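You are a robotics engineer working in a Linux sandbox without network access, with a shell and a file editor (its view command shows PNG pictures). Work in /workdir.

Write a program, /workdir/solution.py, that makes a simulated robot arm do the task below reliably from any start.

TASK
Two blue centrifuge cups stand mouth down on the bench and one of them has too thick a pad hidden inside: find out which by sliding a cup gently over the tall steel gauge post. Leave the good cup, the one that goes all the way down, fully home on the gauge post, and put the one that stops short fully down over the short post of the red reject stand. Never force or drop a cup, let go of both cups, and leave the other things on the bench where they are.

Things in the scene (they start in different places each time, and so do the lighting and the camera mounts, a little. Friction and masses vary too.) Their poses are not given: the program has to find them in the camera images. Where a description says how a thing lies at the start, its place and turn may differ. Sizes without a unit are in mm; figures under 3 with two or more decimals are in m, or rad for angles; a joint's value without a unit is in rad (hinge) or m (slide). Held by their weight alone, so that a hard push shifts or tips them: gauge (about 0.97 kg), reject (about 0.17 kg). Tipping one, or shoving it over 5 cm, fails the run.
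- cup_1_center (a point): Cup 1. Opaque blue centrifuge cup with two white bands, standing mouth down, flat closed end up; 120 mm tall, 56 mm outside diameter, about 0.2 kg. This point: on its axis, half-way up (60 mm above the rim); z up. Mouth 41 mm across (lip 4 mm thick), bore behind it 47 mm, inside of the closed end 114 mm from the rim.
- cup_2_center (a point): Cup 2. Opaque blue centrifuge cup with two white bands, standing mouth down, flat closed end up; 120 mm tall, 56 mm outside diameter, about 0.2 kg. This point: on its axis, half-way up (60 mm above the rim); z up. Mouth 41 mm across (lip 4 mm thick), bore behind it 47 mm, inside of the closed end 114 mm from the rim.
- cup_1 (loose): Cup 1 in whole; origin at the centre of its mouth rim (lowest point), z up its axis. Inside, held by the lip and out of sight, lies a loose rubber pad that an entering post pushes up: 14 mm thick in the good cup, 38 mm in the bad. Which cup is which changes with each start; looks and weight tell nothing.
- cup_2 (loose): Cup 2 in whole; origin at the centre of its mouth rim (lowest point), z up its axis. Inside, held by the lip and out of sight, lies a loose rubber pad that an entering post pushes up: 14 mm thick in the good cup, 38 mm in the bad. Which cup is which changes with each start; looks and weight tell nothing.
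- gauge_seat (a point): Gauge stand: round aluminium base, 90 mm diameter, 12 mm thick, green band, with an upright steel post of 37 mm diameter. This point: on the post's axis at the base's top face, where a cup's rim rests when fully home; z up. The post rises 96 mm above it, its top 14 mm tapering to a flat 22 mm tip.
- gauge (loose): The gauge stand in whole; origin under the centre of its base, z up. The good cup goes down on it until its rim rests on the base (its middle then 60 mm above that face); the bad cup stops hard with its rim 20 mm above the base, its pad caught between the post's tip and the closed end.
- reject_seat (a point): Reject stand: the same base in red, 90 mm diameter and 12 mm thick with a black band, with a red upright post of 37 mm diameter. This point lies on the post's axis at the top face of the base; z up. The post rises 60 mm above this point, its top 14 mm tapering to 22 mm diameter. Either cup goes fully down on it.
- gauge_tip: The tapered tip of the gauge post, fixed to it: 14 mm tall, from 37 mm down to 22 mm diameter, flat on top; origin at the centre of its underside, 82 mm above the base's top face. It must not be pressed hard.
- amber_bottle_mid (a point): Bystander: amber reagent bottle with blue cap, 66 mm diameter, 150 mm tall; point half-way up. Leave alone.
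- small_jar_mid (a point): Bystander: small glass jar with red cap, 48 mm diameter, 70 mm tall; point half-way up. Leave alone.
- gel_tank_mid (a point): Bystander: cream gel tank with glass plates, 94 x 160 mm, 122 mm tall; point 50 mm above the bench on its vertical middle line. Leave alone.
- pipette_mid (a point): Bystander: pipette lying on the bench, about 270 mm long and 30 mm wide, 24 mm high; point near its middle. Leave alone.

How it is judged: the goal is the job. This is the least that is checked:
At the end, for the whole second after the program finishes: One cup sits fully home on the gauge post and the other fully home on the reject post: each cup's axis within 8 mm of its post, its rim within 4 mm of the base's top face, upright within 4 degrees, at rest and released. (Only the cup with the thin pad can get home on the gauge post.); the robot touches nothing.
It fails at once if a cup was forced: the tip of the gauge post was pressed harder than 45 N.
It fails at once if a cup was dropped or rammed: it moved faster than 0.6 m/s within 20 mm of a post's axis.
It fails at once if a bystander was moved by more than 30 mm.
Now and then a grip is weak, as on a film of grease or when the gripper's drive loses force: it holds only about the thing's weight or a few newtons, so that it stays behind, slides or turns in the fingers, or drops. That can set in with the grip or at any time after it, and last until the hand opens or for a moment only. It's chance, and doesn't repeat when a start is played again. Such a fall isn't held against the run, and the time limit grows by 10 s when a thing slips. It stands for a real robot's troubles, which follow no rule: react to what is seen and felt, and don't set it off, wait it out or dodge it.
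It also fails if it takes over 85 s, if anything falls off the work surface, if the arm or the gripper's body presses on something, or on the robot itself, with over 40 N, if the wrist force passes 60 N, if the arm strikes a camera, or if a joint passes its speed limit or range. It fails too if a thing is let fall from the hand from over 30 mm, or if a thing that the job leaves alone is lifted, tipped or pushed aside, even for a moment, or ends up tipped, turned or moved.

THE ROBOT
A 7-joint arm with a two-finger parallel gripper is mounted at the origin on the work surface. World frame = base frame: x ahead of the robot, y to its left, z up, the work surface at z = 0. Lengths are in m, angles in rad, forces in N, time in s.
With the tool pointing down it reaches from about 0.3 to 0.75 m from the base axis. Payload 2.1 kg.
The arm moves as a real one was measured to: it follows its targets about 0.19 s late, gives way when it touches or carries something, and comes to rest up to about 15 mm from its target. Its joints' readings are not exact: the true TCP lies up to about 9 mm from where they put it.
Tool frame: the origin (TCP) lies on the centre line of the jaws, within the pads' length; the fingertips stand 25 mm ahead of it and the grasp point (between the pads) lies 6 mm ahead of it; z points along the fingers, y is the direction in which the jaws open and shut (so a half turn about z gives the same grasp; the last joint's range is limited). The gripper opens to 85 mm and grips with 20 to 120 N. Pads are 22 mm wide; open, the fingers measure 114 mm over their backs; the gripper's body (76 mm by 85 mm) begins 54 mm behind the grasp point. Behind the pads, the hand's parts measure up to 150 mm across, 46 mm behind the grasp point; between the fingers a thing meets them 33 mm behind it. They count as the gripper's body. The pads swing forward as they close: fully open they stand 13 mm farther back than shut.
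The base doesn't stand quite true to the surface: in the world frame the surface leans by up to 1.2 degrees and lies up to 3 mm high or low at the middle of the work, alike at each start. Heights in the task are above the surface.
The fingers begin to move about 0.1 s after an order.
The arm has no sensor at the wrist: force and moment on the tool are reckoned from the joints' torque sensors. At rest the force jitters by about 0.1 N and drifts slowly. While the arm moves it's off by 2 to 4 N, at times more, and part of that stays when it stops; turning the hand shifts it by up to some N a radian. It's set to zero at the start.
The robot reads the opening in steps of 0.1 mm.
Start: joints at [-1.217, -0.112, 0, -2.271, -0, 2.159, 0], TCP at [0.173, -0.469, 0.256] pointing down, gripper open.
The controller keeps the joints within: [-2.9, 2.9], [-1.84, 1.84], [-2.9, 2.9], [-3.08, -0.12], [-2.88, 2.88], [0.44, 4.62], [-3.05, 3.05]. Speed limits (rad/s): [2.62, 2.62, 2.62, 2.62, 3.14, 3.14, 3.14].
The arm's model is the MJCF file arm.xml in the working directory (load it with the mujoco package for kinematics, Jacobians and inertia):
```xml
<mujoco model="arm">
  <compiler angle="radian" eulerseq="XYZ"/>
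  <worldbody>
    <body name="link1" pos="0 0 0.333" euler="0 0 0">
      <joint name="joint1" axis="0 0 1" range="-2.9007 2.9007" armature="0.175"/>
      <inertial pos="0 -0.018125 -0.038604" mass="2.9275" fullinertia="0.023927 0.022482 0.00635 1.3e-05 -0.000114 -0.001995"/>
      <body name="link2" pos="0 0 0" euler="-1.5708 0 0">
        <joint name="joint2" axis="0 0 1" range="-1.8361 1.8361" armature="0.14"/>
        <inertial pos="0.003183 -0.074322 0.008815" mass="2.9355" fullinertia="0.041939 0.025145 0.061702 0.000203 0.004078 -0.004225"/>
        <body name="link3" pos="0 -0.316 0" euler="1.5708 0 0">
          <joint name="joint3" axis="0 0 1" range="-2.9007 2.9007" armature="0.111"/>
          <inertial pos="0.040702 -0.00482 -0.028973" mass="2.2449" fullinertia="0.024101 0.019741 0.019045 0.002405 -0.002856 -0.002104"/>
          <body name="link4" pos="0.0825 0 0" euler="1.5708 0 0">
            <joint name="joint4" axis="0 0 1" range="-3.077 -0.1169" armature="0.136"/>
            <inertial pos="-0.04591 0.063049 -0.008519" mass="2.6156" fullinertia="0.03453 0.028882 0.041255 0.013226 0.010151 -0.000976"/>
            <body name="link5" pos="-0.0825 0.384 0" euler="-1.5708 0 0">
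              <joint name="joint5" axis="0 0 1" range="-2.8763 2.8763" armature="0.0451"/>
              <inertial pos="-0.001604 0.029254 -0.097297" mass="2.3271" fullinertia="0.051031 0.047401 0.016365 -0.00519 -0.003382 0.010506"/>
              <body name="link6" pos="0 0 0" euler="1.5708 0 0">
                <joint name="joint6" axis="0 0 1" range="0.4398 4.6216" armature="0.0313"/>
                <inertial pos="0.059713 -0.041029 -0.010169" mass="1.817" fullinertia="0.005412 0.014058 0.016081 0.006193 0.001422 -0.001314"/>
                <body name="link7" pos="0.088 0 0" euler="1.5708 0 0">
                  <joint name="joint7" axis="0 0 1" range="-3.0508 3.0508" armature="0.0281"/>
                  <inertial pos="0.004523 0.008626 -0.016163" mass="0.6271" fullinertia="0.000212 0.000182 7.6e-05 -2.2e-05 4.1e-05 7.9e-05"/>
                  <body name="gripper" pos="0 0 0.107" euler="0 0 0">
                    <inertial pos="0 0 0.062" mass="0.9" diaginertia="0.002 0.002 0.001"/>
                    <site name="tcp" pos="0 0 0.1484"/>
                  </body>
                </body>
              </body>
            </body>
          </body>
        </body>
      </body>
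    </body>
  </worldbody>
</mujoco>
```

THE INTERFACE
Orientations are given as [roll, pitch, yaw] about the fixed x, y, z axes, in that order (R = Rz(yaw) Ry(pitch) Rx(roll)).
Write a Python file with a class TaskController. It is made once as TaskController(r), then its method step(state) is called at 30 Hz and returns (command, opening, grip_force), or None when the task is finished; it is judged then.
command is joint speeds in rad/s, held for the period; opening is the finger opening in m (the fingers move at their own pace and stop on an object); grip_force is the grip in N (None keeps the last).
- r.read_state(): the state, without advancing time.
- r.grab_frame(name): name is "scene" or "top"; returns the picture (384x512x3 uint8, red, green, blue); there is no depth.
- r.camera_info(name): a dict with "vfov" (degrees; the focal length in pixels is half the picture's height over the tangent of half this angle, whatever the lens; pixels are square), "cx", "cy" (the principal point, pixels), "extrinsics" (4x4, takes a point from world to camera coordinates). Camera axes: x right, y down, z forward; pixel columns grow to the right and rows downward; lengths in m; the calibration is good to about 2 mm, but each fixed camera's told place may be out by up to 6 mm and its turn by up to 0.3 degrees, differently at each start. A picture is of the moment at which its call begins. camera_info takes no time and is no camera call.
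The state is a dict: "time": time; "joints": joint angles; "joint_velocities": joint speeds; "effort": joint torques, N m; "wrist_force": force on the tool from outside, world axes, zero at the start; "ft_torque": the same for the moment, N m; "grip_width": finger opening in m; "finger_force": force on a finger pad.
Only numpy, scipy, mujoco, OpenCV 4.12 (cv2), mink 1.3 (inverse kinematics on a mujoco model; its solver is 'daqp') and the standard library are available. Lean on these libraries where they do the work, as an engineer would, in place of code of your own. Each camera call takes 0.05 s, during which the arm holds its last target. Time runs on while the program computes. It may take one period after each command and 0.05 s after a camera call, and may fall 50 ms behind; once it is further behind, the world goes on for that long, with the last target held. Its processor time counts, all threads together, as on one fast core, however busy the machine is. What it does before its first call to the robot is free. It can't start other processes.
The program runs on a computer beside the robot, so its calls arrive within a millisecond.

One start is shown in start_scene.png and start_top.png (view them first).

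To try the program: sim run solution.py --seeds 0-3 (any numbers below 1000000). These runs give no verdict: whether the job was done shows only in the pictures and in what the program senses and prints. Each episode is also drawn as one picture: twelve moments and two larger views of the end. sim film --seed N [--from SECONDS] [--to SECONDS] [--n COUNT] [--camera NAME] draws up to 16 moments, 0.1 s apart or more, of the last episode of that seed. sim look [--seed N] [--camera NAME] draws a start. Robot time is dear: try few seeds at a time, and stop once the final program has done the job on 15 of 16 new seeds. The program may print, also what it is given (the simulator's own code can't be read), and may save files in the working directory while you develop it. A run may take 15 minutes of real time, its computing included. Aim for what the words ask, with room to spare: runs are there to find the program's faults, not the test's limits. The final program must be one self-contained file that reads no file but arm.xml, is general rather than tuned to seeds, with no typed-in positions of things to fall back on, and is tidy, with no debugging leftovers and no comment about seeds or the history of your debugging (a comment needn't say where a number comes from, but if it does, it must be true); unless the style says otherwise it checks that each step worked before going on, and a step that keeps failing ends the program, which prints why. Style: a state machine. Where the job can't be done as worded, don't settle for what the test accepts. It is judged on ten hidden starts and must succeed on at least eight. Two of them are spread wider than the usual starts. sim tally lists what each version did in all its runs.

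View /workdir/start_scene.png

View /workdir/start_top.png

```bash
cd /workdir; ls -la; sim --help; sim run --help; sim look --help; sim film --help; nproc; python -V
```

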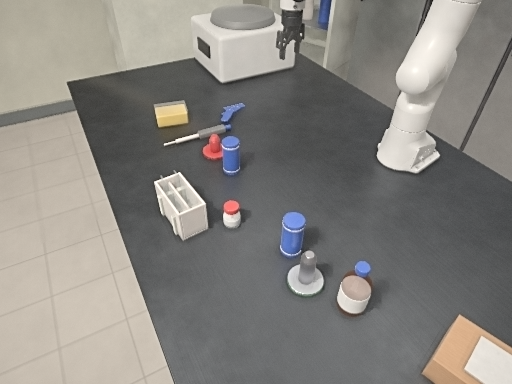

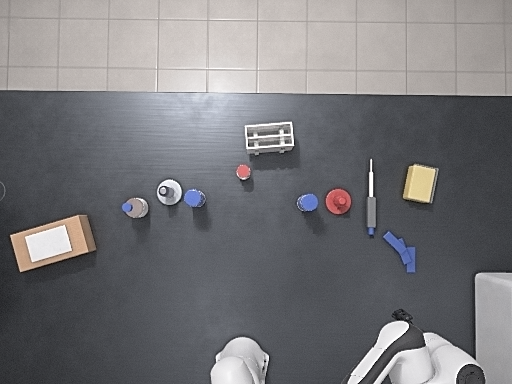

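```text
total 512
drwxr-xr-x  3 agent agent   4096 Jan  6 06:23 .
drwxr-xr-x 23 root  root    4096 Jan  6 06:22 ..
-rw-r--r--  1 agent agent   2518 Jan  1  1970 arm.xml
drwxr-xr-x  2 agent agent   4096 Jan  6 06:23 pics
-rw-r--r--  1 agent agent 242985 Jan  1  1970 start_scene.png
-rw-r--r--  1 agent agent 260097 Jan  1  1970 start_top.png
usage: sim [-h] {run,look,film,tally} ...

positional arguments:
  {run,look,film,tally}

options:
  -h, --help            show this help message and exit
usage: sim run [-h] [--seeds SEEDS] [--film] program

positional arguments:
  program

options:
  -h, --help     show this help message and exit
  --seeds SEEDS
  --film
usage: sim look [-h] [--seed SEED] [--camera CAMERA]

options:
  -h, --help       show this help message and exit
  --seed SEED
  --camera CAMERA
usage: sim film [-h] [--seed SEED] [--from START] [--to STOP] [--n N]
                [--camera CAMERA]

options:
  -h, --help       show this help message and exit
  --seed SEED
  --from START
  --to STOP
  --n N
  --camera CAMERA
4
Python 3.13.15
```

```bash
cd /workdir; mkdir -p dev data; cat > dev/cap.py <<'E'
import numpy as np, pickle, time, os
class TaskController:
    def __init__(s,r):
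        s.r=r
        d={}
        for n in ('scene','top'):
            d[n]=r.grab_frame(n); d[n+'_info']=r.camera_info(n)
        d['top2']=r.grab_frame('top')
        d['state']=r.read_state()
        k=len(os.listdir('/workdir/data'))
        pickle.dump(d,open('/workdir/data/%03d.pkl'%k,'wb'))
        print(k,d['scene_info'],d['top_info'],d['state'])
    def step(s,st): return None
E
time sim run dev/cap.py --seeds 0-1; ls data pics; sim tally
```

```text
seed 0: ran (1.45 s)
  peaks (forces smoothed over 0.04 s; joint_speed as a share of its limit): {'wrist_N': 0.06, 'joint_speed': 0.0}
  printed:
    1 {'vfov': 55.737310201154656, 'cx': 252.57703306129554, 'cy': 189.6963967559367, 'extrinsics': array([[-8.73558056e-01,  4.86719194e-01, -8.65142057e-04,
             4.97952490e-01],
           [ 3.28189132e-01,  5.87715625e-01, -7.39514867e-01,
            -1.23745629e-01],
           [-3.59427622e-01, -6.46293100e-01, -6.73139669e-01,
             1.29624760e+00],
           [ 0.00000000e+00,  0.00000000e+00,  0.00000000e+00,
             1.00000000e+00]])} {'vfov': 54.29475621931979, 'cx': 252.4162941672533, 'cy': 198.35212237569587, 'extrinsics': array([[-0.00738517, -0.99989878,  0.01216123, -0.02487991],
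           [-0.99719585,  0.00645841, -0.07455692,  0.58310895],
           [ 0.07447083, -0.01267775, -0.9971426 ,  1.27711373],
           [ 0.        ,  0.        ,  0.        ,  1.        ]])} {'time': 0.15, 'joints': array([-1.21700804e+00, -1.12630249e-01,  3.55293290e-04, -2.27004610e+00,
           -1.25115341e-06,  2.15936064e+00,  2.92116025e-06]), 'joint_velocities': array([-0.00251878, -0.00077214, -0.00016397, -0.00128167,  0.00088373,
           -0.00167387,  0.00170637]), 'effort': array([-5.71175916e-02, -2.67334904e+01, -1.62169179e-01,  2.24861427e+01,
            6.63282827e-01,  2.29434790e+00,  1.16840791e-02]), 'wrist_force': array([ 0.01313611, -0.02404479, -0.0352212 ]), 'ft_torque': array([-0.00987722, -0.01929487,  0.00424405]), 'finger_force': 0.0, 'grip_width': 0.085375}
seed 1: ran (1.45 s)
  peaks (forces smoothed over 0.04 s; joint_speed as a share of its limit): {'wrist_N': 0.06, 'joint_speed': 0.0}
  printed:
    0 {'vfov': 55.737310201154656, 'cx': 252.57703306129554, 'cy': 189.6963967559367, 'extrinsics': array([[-0.86261669,  0.50584359, -0.00383654,  0.4921238 ],
           [ 0.34015657,  0.57442321, -0.74453441, -0.13675442],
           [-0.37441415, -0.64355283, -0.66757307,  1.26555598],
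           [ 0.        ,  0.        ,  0.        ,  1.        ]])} {'vfov': 54.29475621931979, 'cx': 252.4162941672533, 'cy': 198.35212237569587, 'extrinsics': array([[-0.0204966 , -0.99975149,  0.00876652, -0.00412407],
           [-0.99637992,  0.01970232, -0.08269749,  0.57674985],
           [ 0.08250421, -0.0104298 , -0.99653614,  1.29551989],
           [ 0.        ,  0.        ,  0.        ,  1.        ]])} {'time': 0.15, 'joints': array([-1.21700493e+00, -1.12636218e-01,  3.54580423e-04, -2.27004811e+00,
           -1.81734241e-06,  2.15935609e+00,  6.24032855e-06]), 'joint_velocities': array([-0.00135248,  0.00041354,  0.00051049,  0.00264165, -0.00146922,
            0.00267625,  0.00054463]), 'effort': array([-1.39431793e-02, -2.67307116e+01, -1.39100818e-01,  2.25487617e+01,
            6.59686680e-01,  2.28444362e+00, -5.95424208e-03]), 'wrist_force': array([-0.01932693, -0.02848201, -0.03443752]), 'ft_torque': array([-0.00508115,  0.00536641, -0.0103894 ]), 'finger_force': 0.0, 'grip_width': 0.085375}
2 run
data:
000.pkl
001.pkl

pics:
version 1, dev/cap.py: 2 runs, on seeds 0-1; peak wrist force 0 N, highest fall 0 mm, largest shift of a thing to be left alone 0 mm
The program as it stands hasn't run.

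real	0m7.953s
user	0m0.050s
sys	0m0.016s
```

```bash
cd /workdir; rm data/*; sed -i "s|k=len(os.listdir('/workdir/data'))|k=int(abs(d['top_info']['extrinsics'][0,3])*1e7)|; s|%03d|%07d|; s|print(k,.*|print('id',k)|" dev/cap.py; sim run dev/cap.py --seeds 0-15 > dev/cap.log; grep -E "^seed|id " dev/cap.log | paste - - | awk '{gsub(":","",$2); system(sprintf("mv data/%07d.pkl data/s%d.pkl",$NF,$2))}'; ls data
cat > dev/mont.py <<'E'
import pickle,cv2,numpy as np
for cam in ('top','scene'):
    ims=[pickle.load(open(f'data/s{i}.pkl','rb'))[cam][...,::-1] for i in range(16)]
    cv2.imwrite(f'dev/m_{cam}.png',np.vstack([np.hstack(ims[i*4:i*4+4]) for i in range(4)]))
d=pickle.load(open('data/s0.pkl','rb'))
for cam in ('top','scene'):
    cv2.imwrite(f'dev/b_{cam}.png',cv2.resize(d[cam][...,::-1],None,fx=3.5,fy=3.5,interpolation=cv2.INTER_CUBIC))
print(np.std(d['top'].astype(float)-d['top2']))
E
python dev/mont.py
```

View /workdir/dev/m_top.png

View /workdir/dev/m_scene.png

```text
s0.pkl
s1.pkl
s10.pkl
s11.pkl
s12.pkl
s13.pkl
s14.pkl
s15.pkl
s2.pkl
s3.pkl
s4.pkl
s5.pkl
s6.pkl
s7.pkl
s8.pkl
s9.pkl
3.1696063200161366
```

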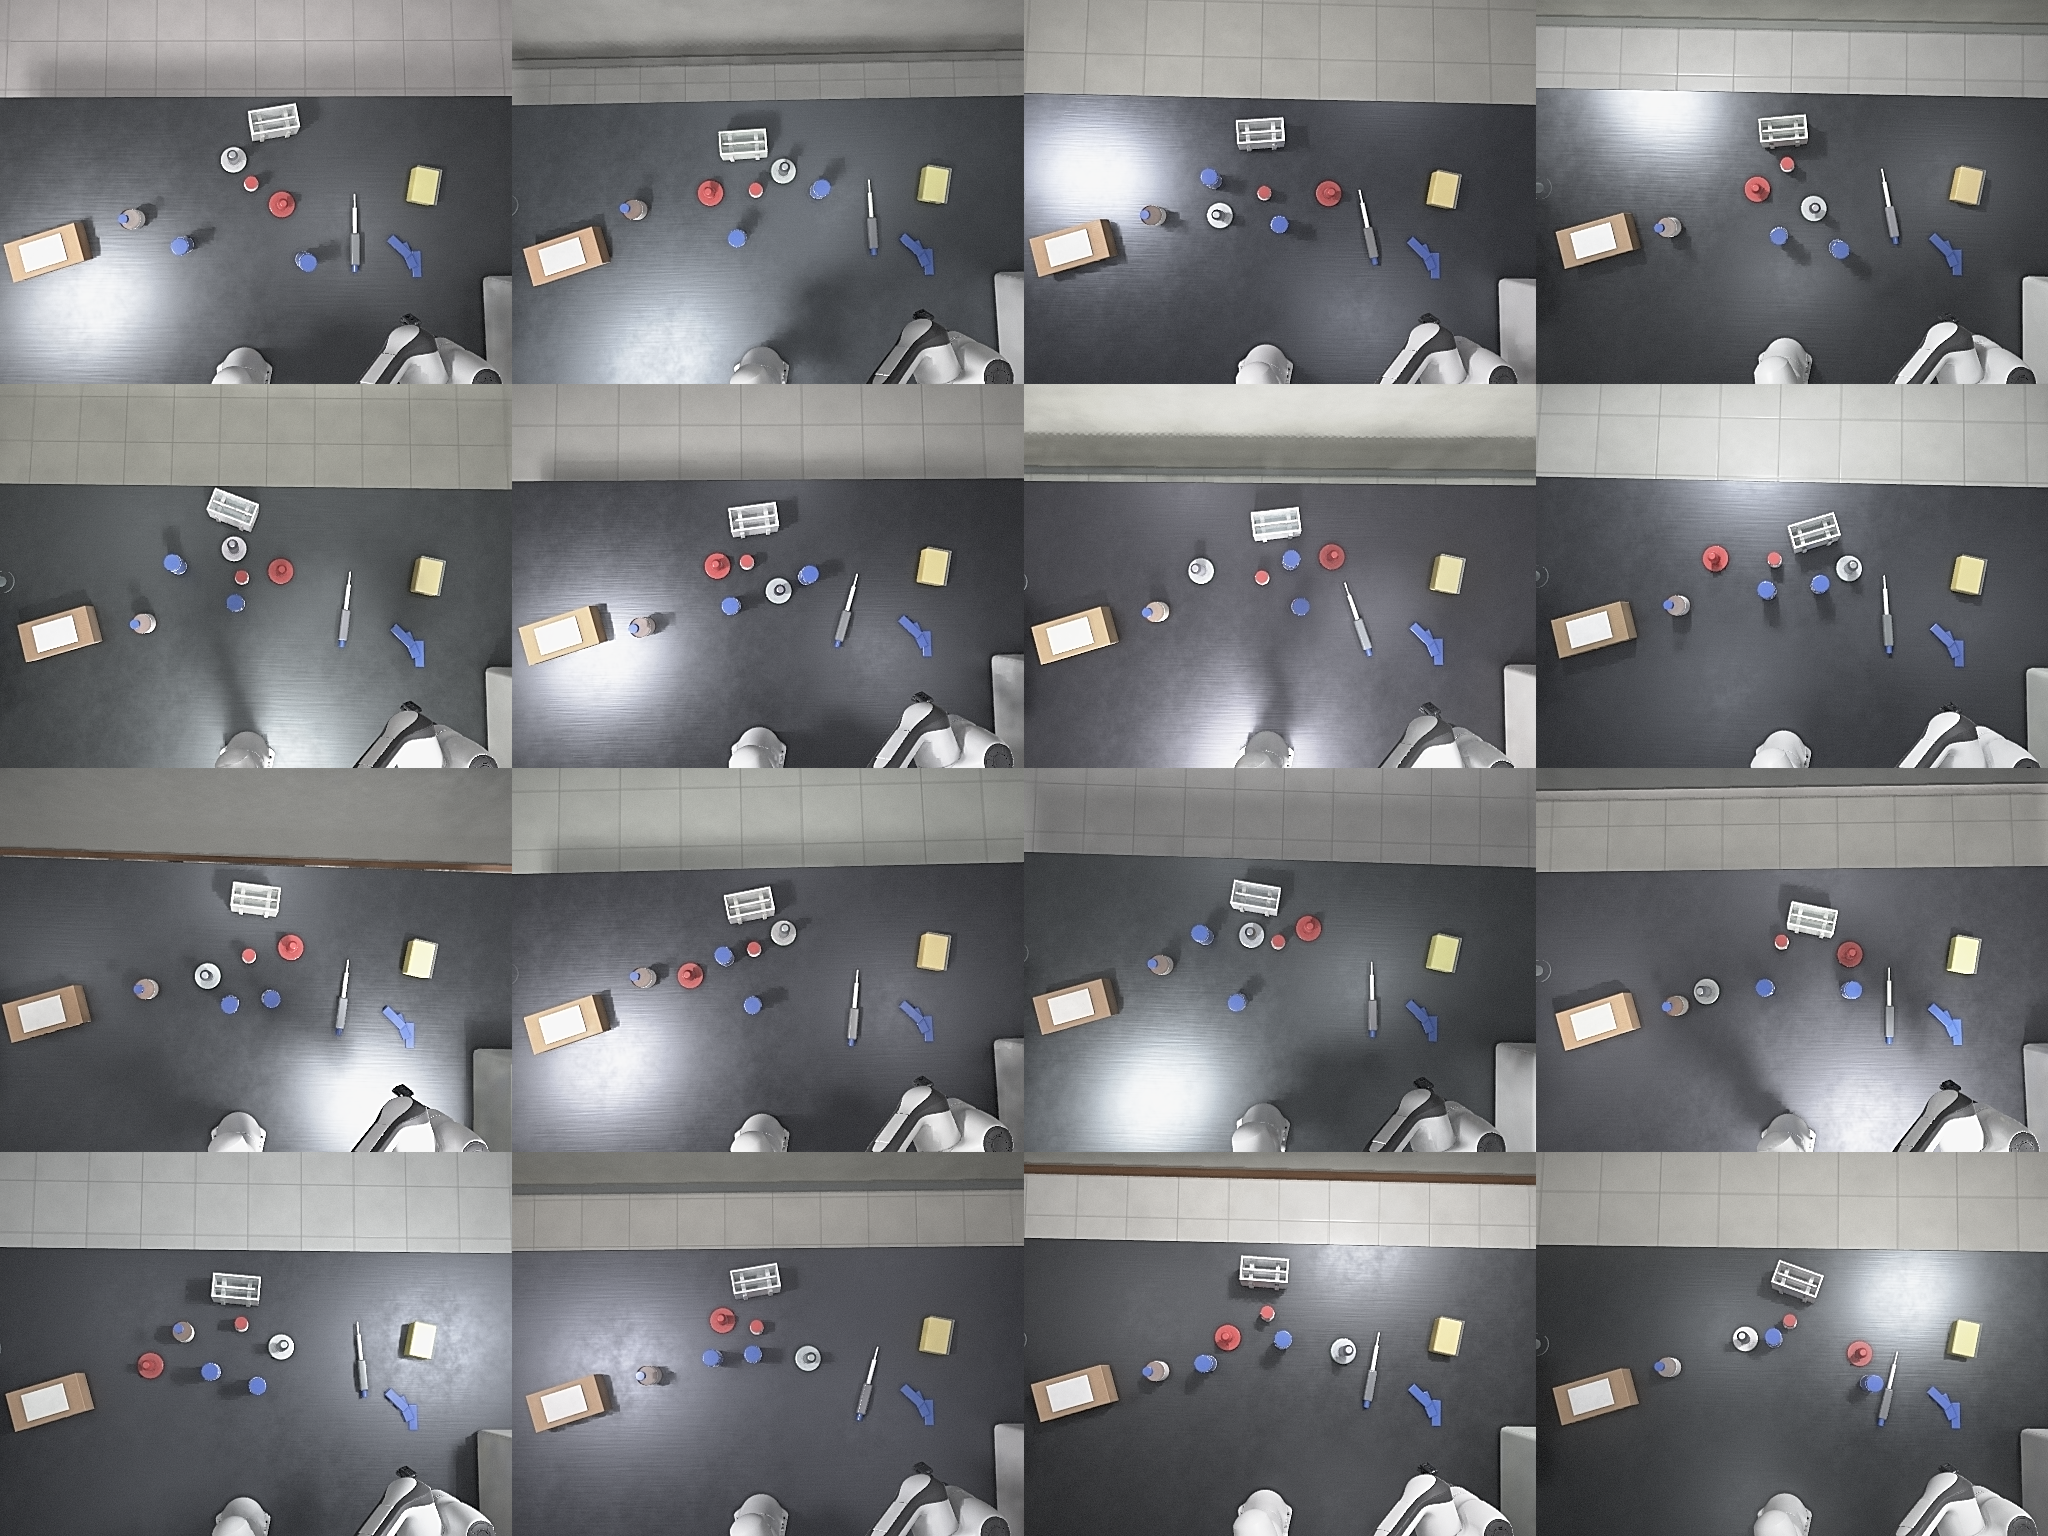

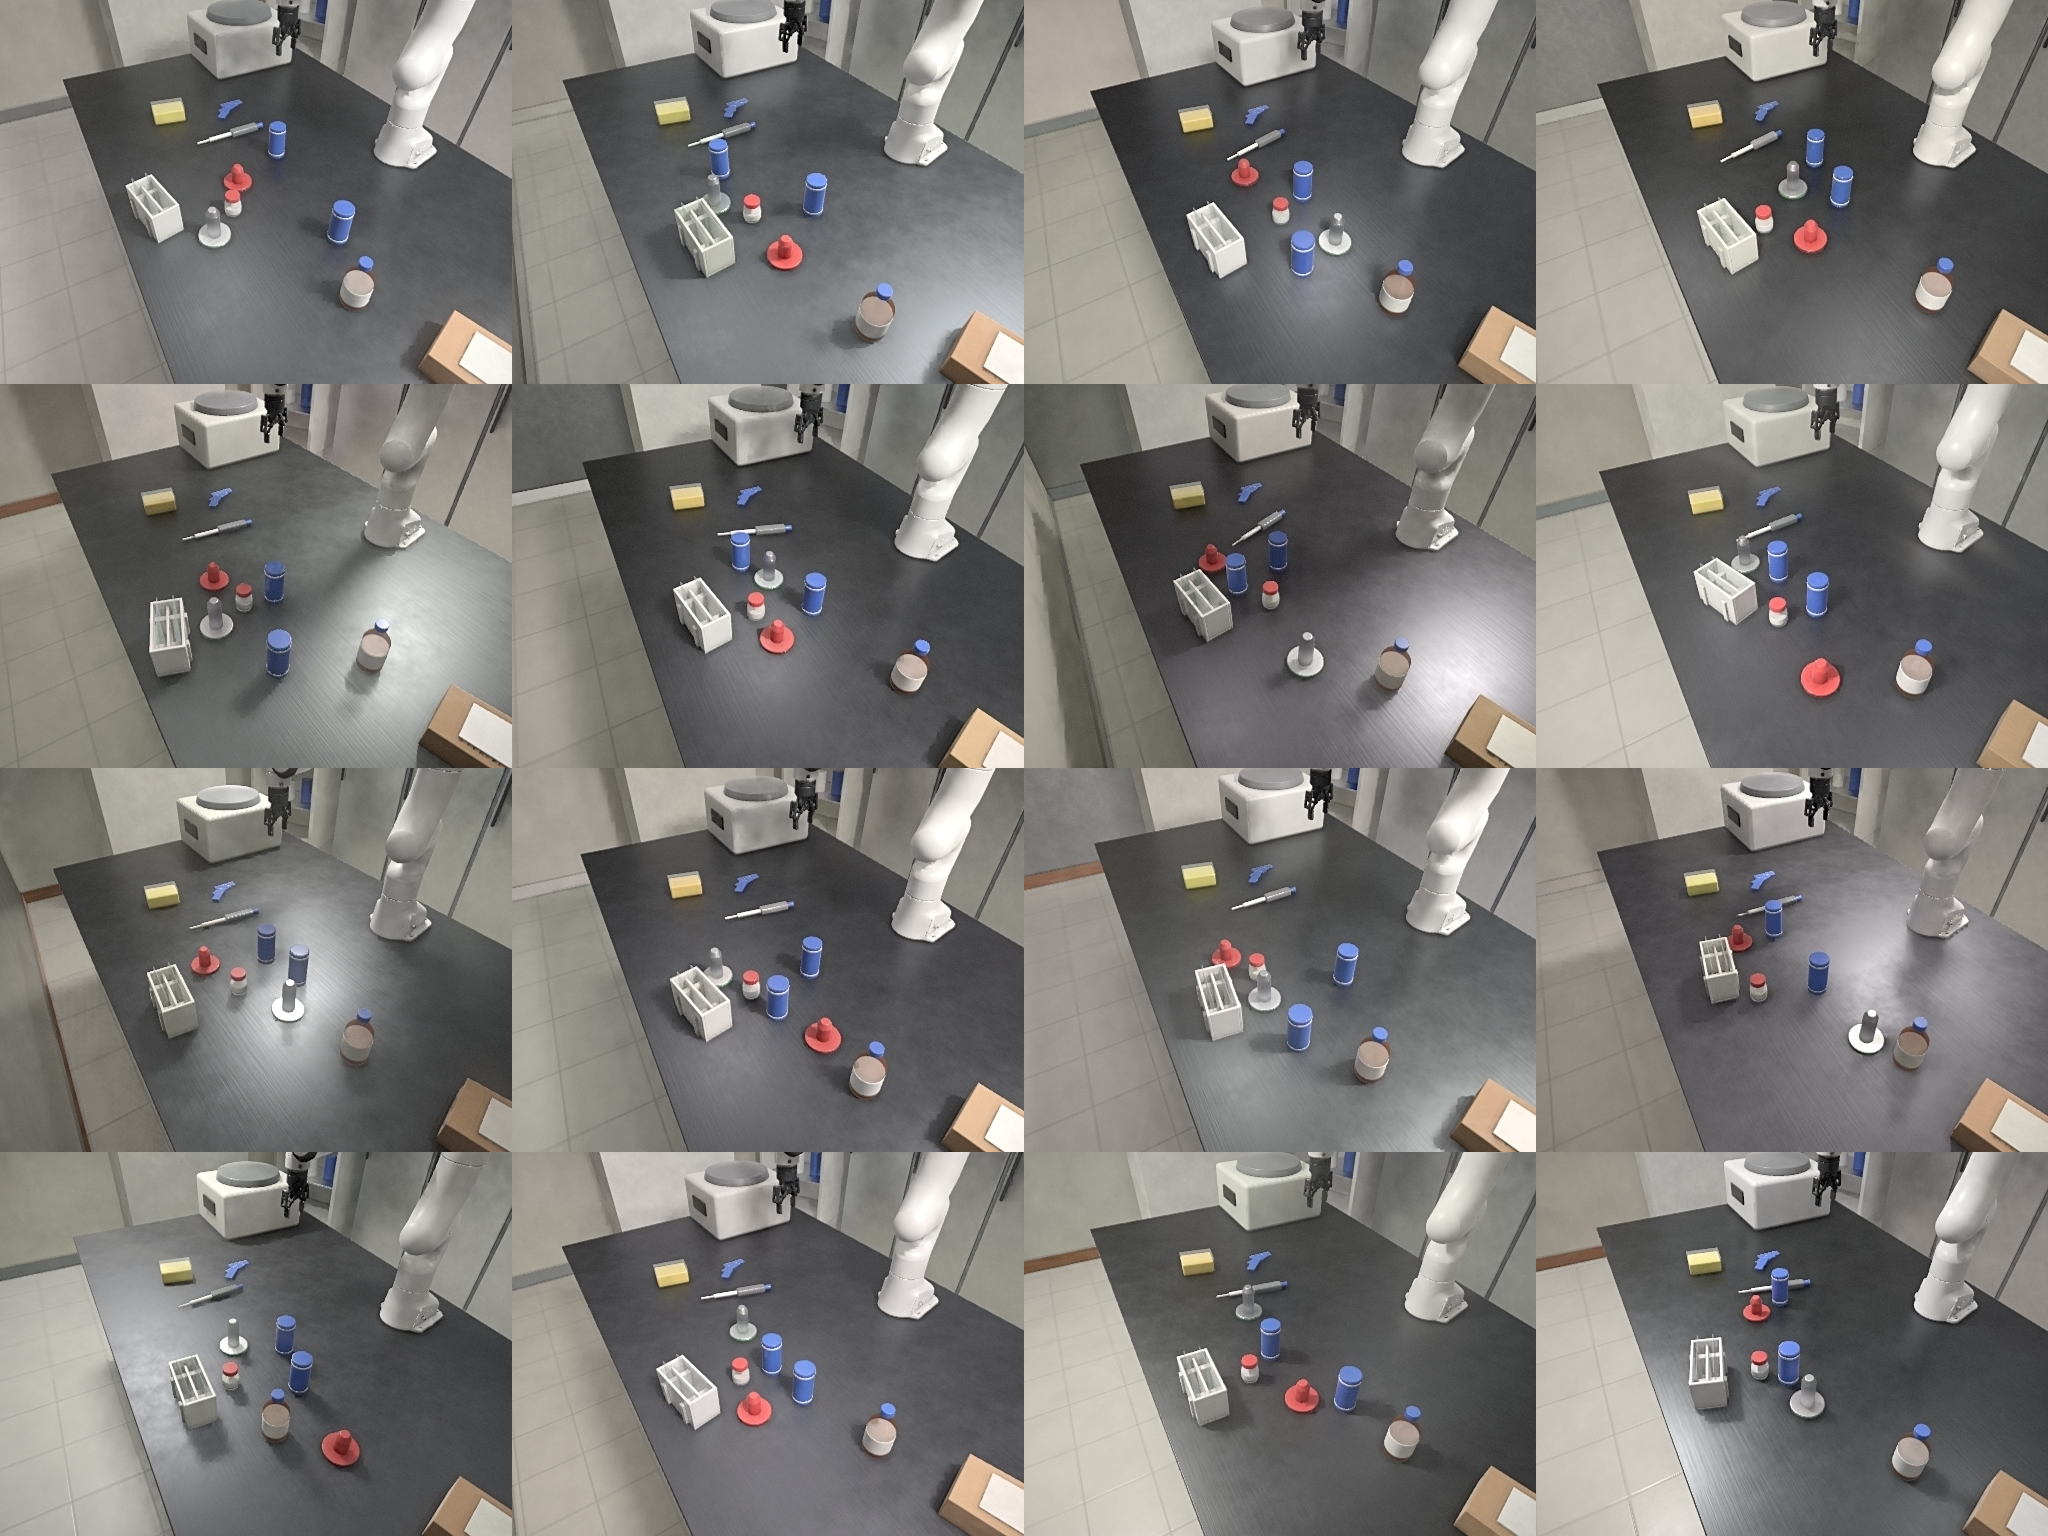

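```bash
cd /workdir; cat > dev/z.py <<'E'
import pickle,cv2,numpy as np
o=[]
for i in (0,8):
    d=pickle.load(open(f'data/s{i}.pkl','rb'))
    a=d['top'][100:290,150:340,::-1]; b=d['scene'][110:300,180:370,::-1]
    o.append(np.hstack([cv2.resize(x,None,fx=5,fy=5,interpolation=cv2.INTER_NEAREST) for x in (a,b)]))
cv2.imwrite('dev/z.png',np.vstack(o))
for i in range(16):
    d=pickle.load(open(f'data/s{i}.pkl','rb'))
    print([np.linalg.inv(d[c+'_info']['extrinsics'])[:3,3].round(3) for c in ('top','scene')], d['top_info']['vfov'],d['top_info']['cx'])
E
python dev/z.py
```

View /workdir/dev/z.png

```text
[array([ 0.486, -0.012,  1.317]), array([0.942, 0.668, 0.781])] 54.29475621931979 252.4162941672533
[array([ 0.468, -0.002,  1.339]), array([0.945, 0.644, 0.745])] 54.29475621931979 252.4162941672533
[array([0.479, 0.015, 1.346]), array([0.96 , 0.676, 0.766])] 54.29475621931979 252.4162941672533
[array([ 4.930e-01, -1.000e-03,  1.344e+00]), array([0.96 , 0.659, 0.769])] 54.29475621931979 252.4162941672533
[array([ 0.47 , -0.014,  1.34 ]), array([0.957, 0.684, 0.769])] 54.29475621931979 252.4162941672533
[array([0.48 , 0.009, 1.328]), array([0.948, 0.655, 0.769])] 54.29475621931979 252.4162941672533
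[array([ 0.506, -0.017,  1.331]), array([0.943, 0.661, 0.775])] 54.29475621931979 252.4162941672533
[array([ 0.467, -0.011,  1.322]), array([0.934, 0.652, 0.744])] 54.29475621931979 252.4162941672533
[array([0.499, 0.006, 1.335]), array([0.974, 0.666, 0.743])] 54.29475621931979 252.4162941672533
[array([ 0.479, -0.002,  1.343]), array([0.949, 0.675, 0.754])] 54.29475621931979 252.4162941672533
[array([ 0.505, -0.009,  1.347]), array([0.945, 0.673, 0.766])] 54.29475621931979 252.4162941672533
[array([ 0.475, -0.01 ,  1.349]), array([0.936, 0.684, 0.766])] 54.29475621931979 252.4162941672533
[array([0.487, 0.007, 1.33 ]), array([0.947, 0.674, 0.778])] 54.29475621931979 252.4162941672533
[array([ 0.504, -0.005,  1.345]), array([0.967, 0.668, 0.77 ])] 54.29475621931979 252.4162941672533
[array([ 0.5  , -0.002,  1.336]), array([0.96 , 0.658, 0.761])] 54.29475621931979 252.4162941672533
[array([0.476, 0.002, 1.343]), array([0.944, 0.643, 0.753])] 54.29475621931979 252.4162941672533
```

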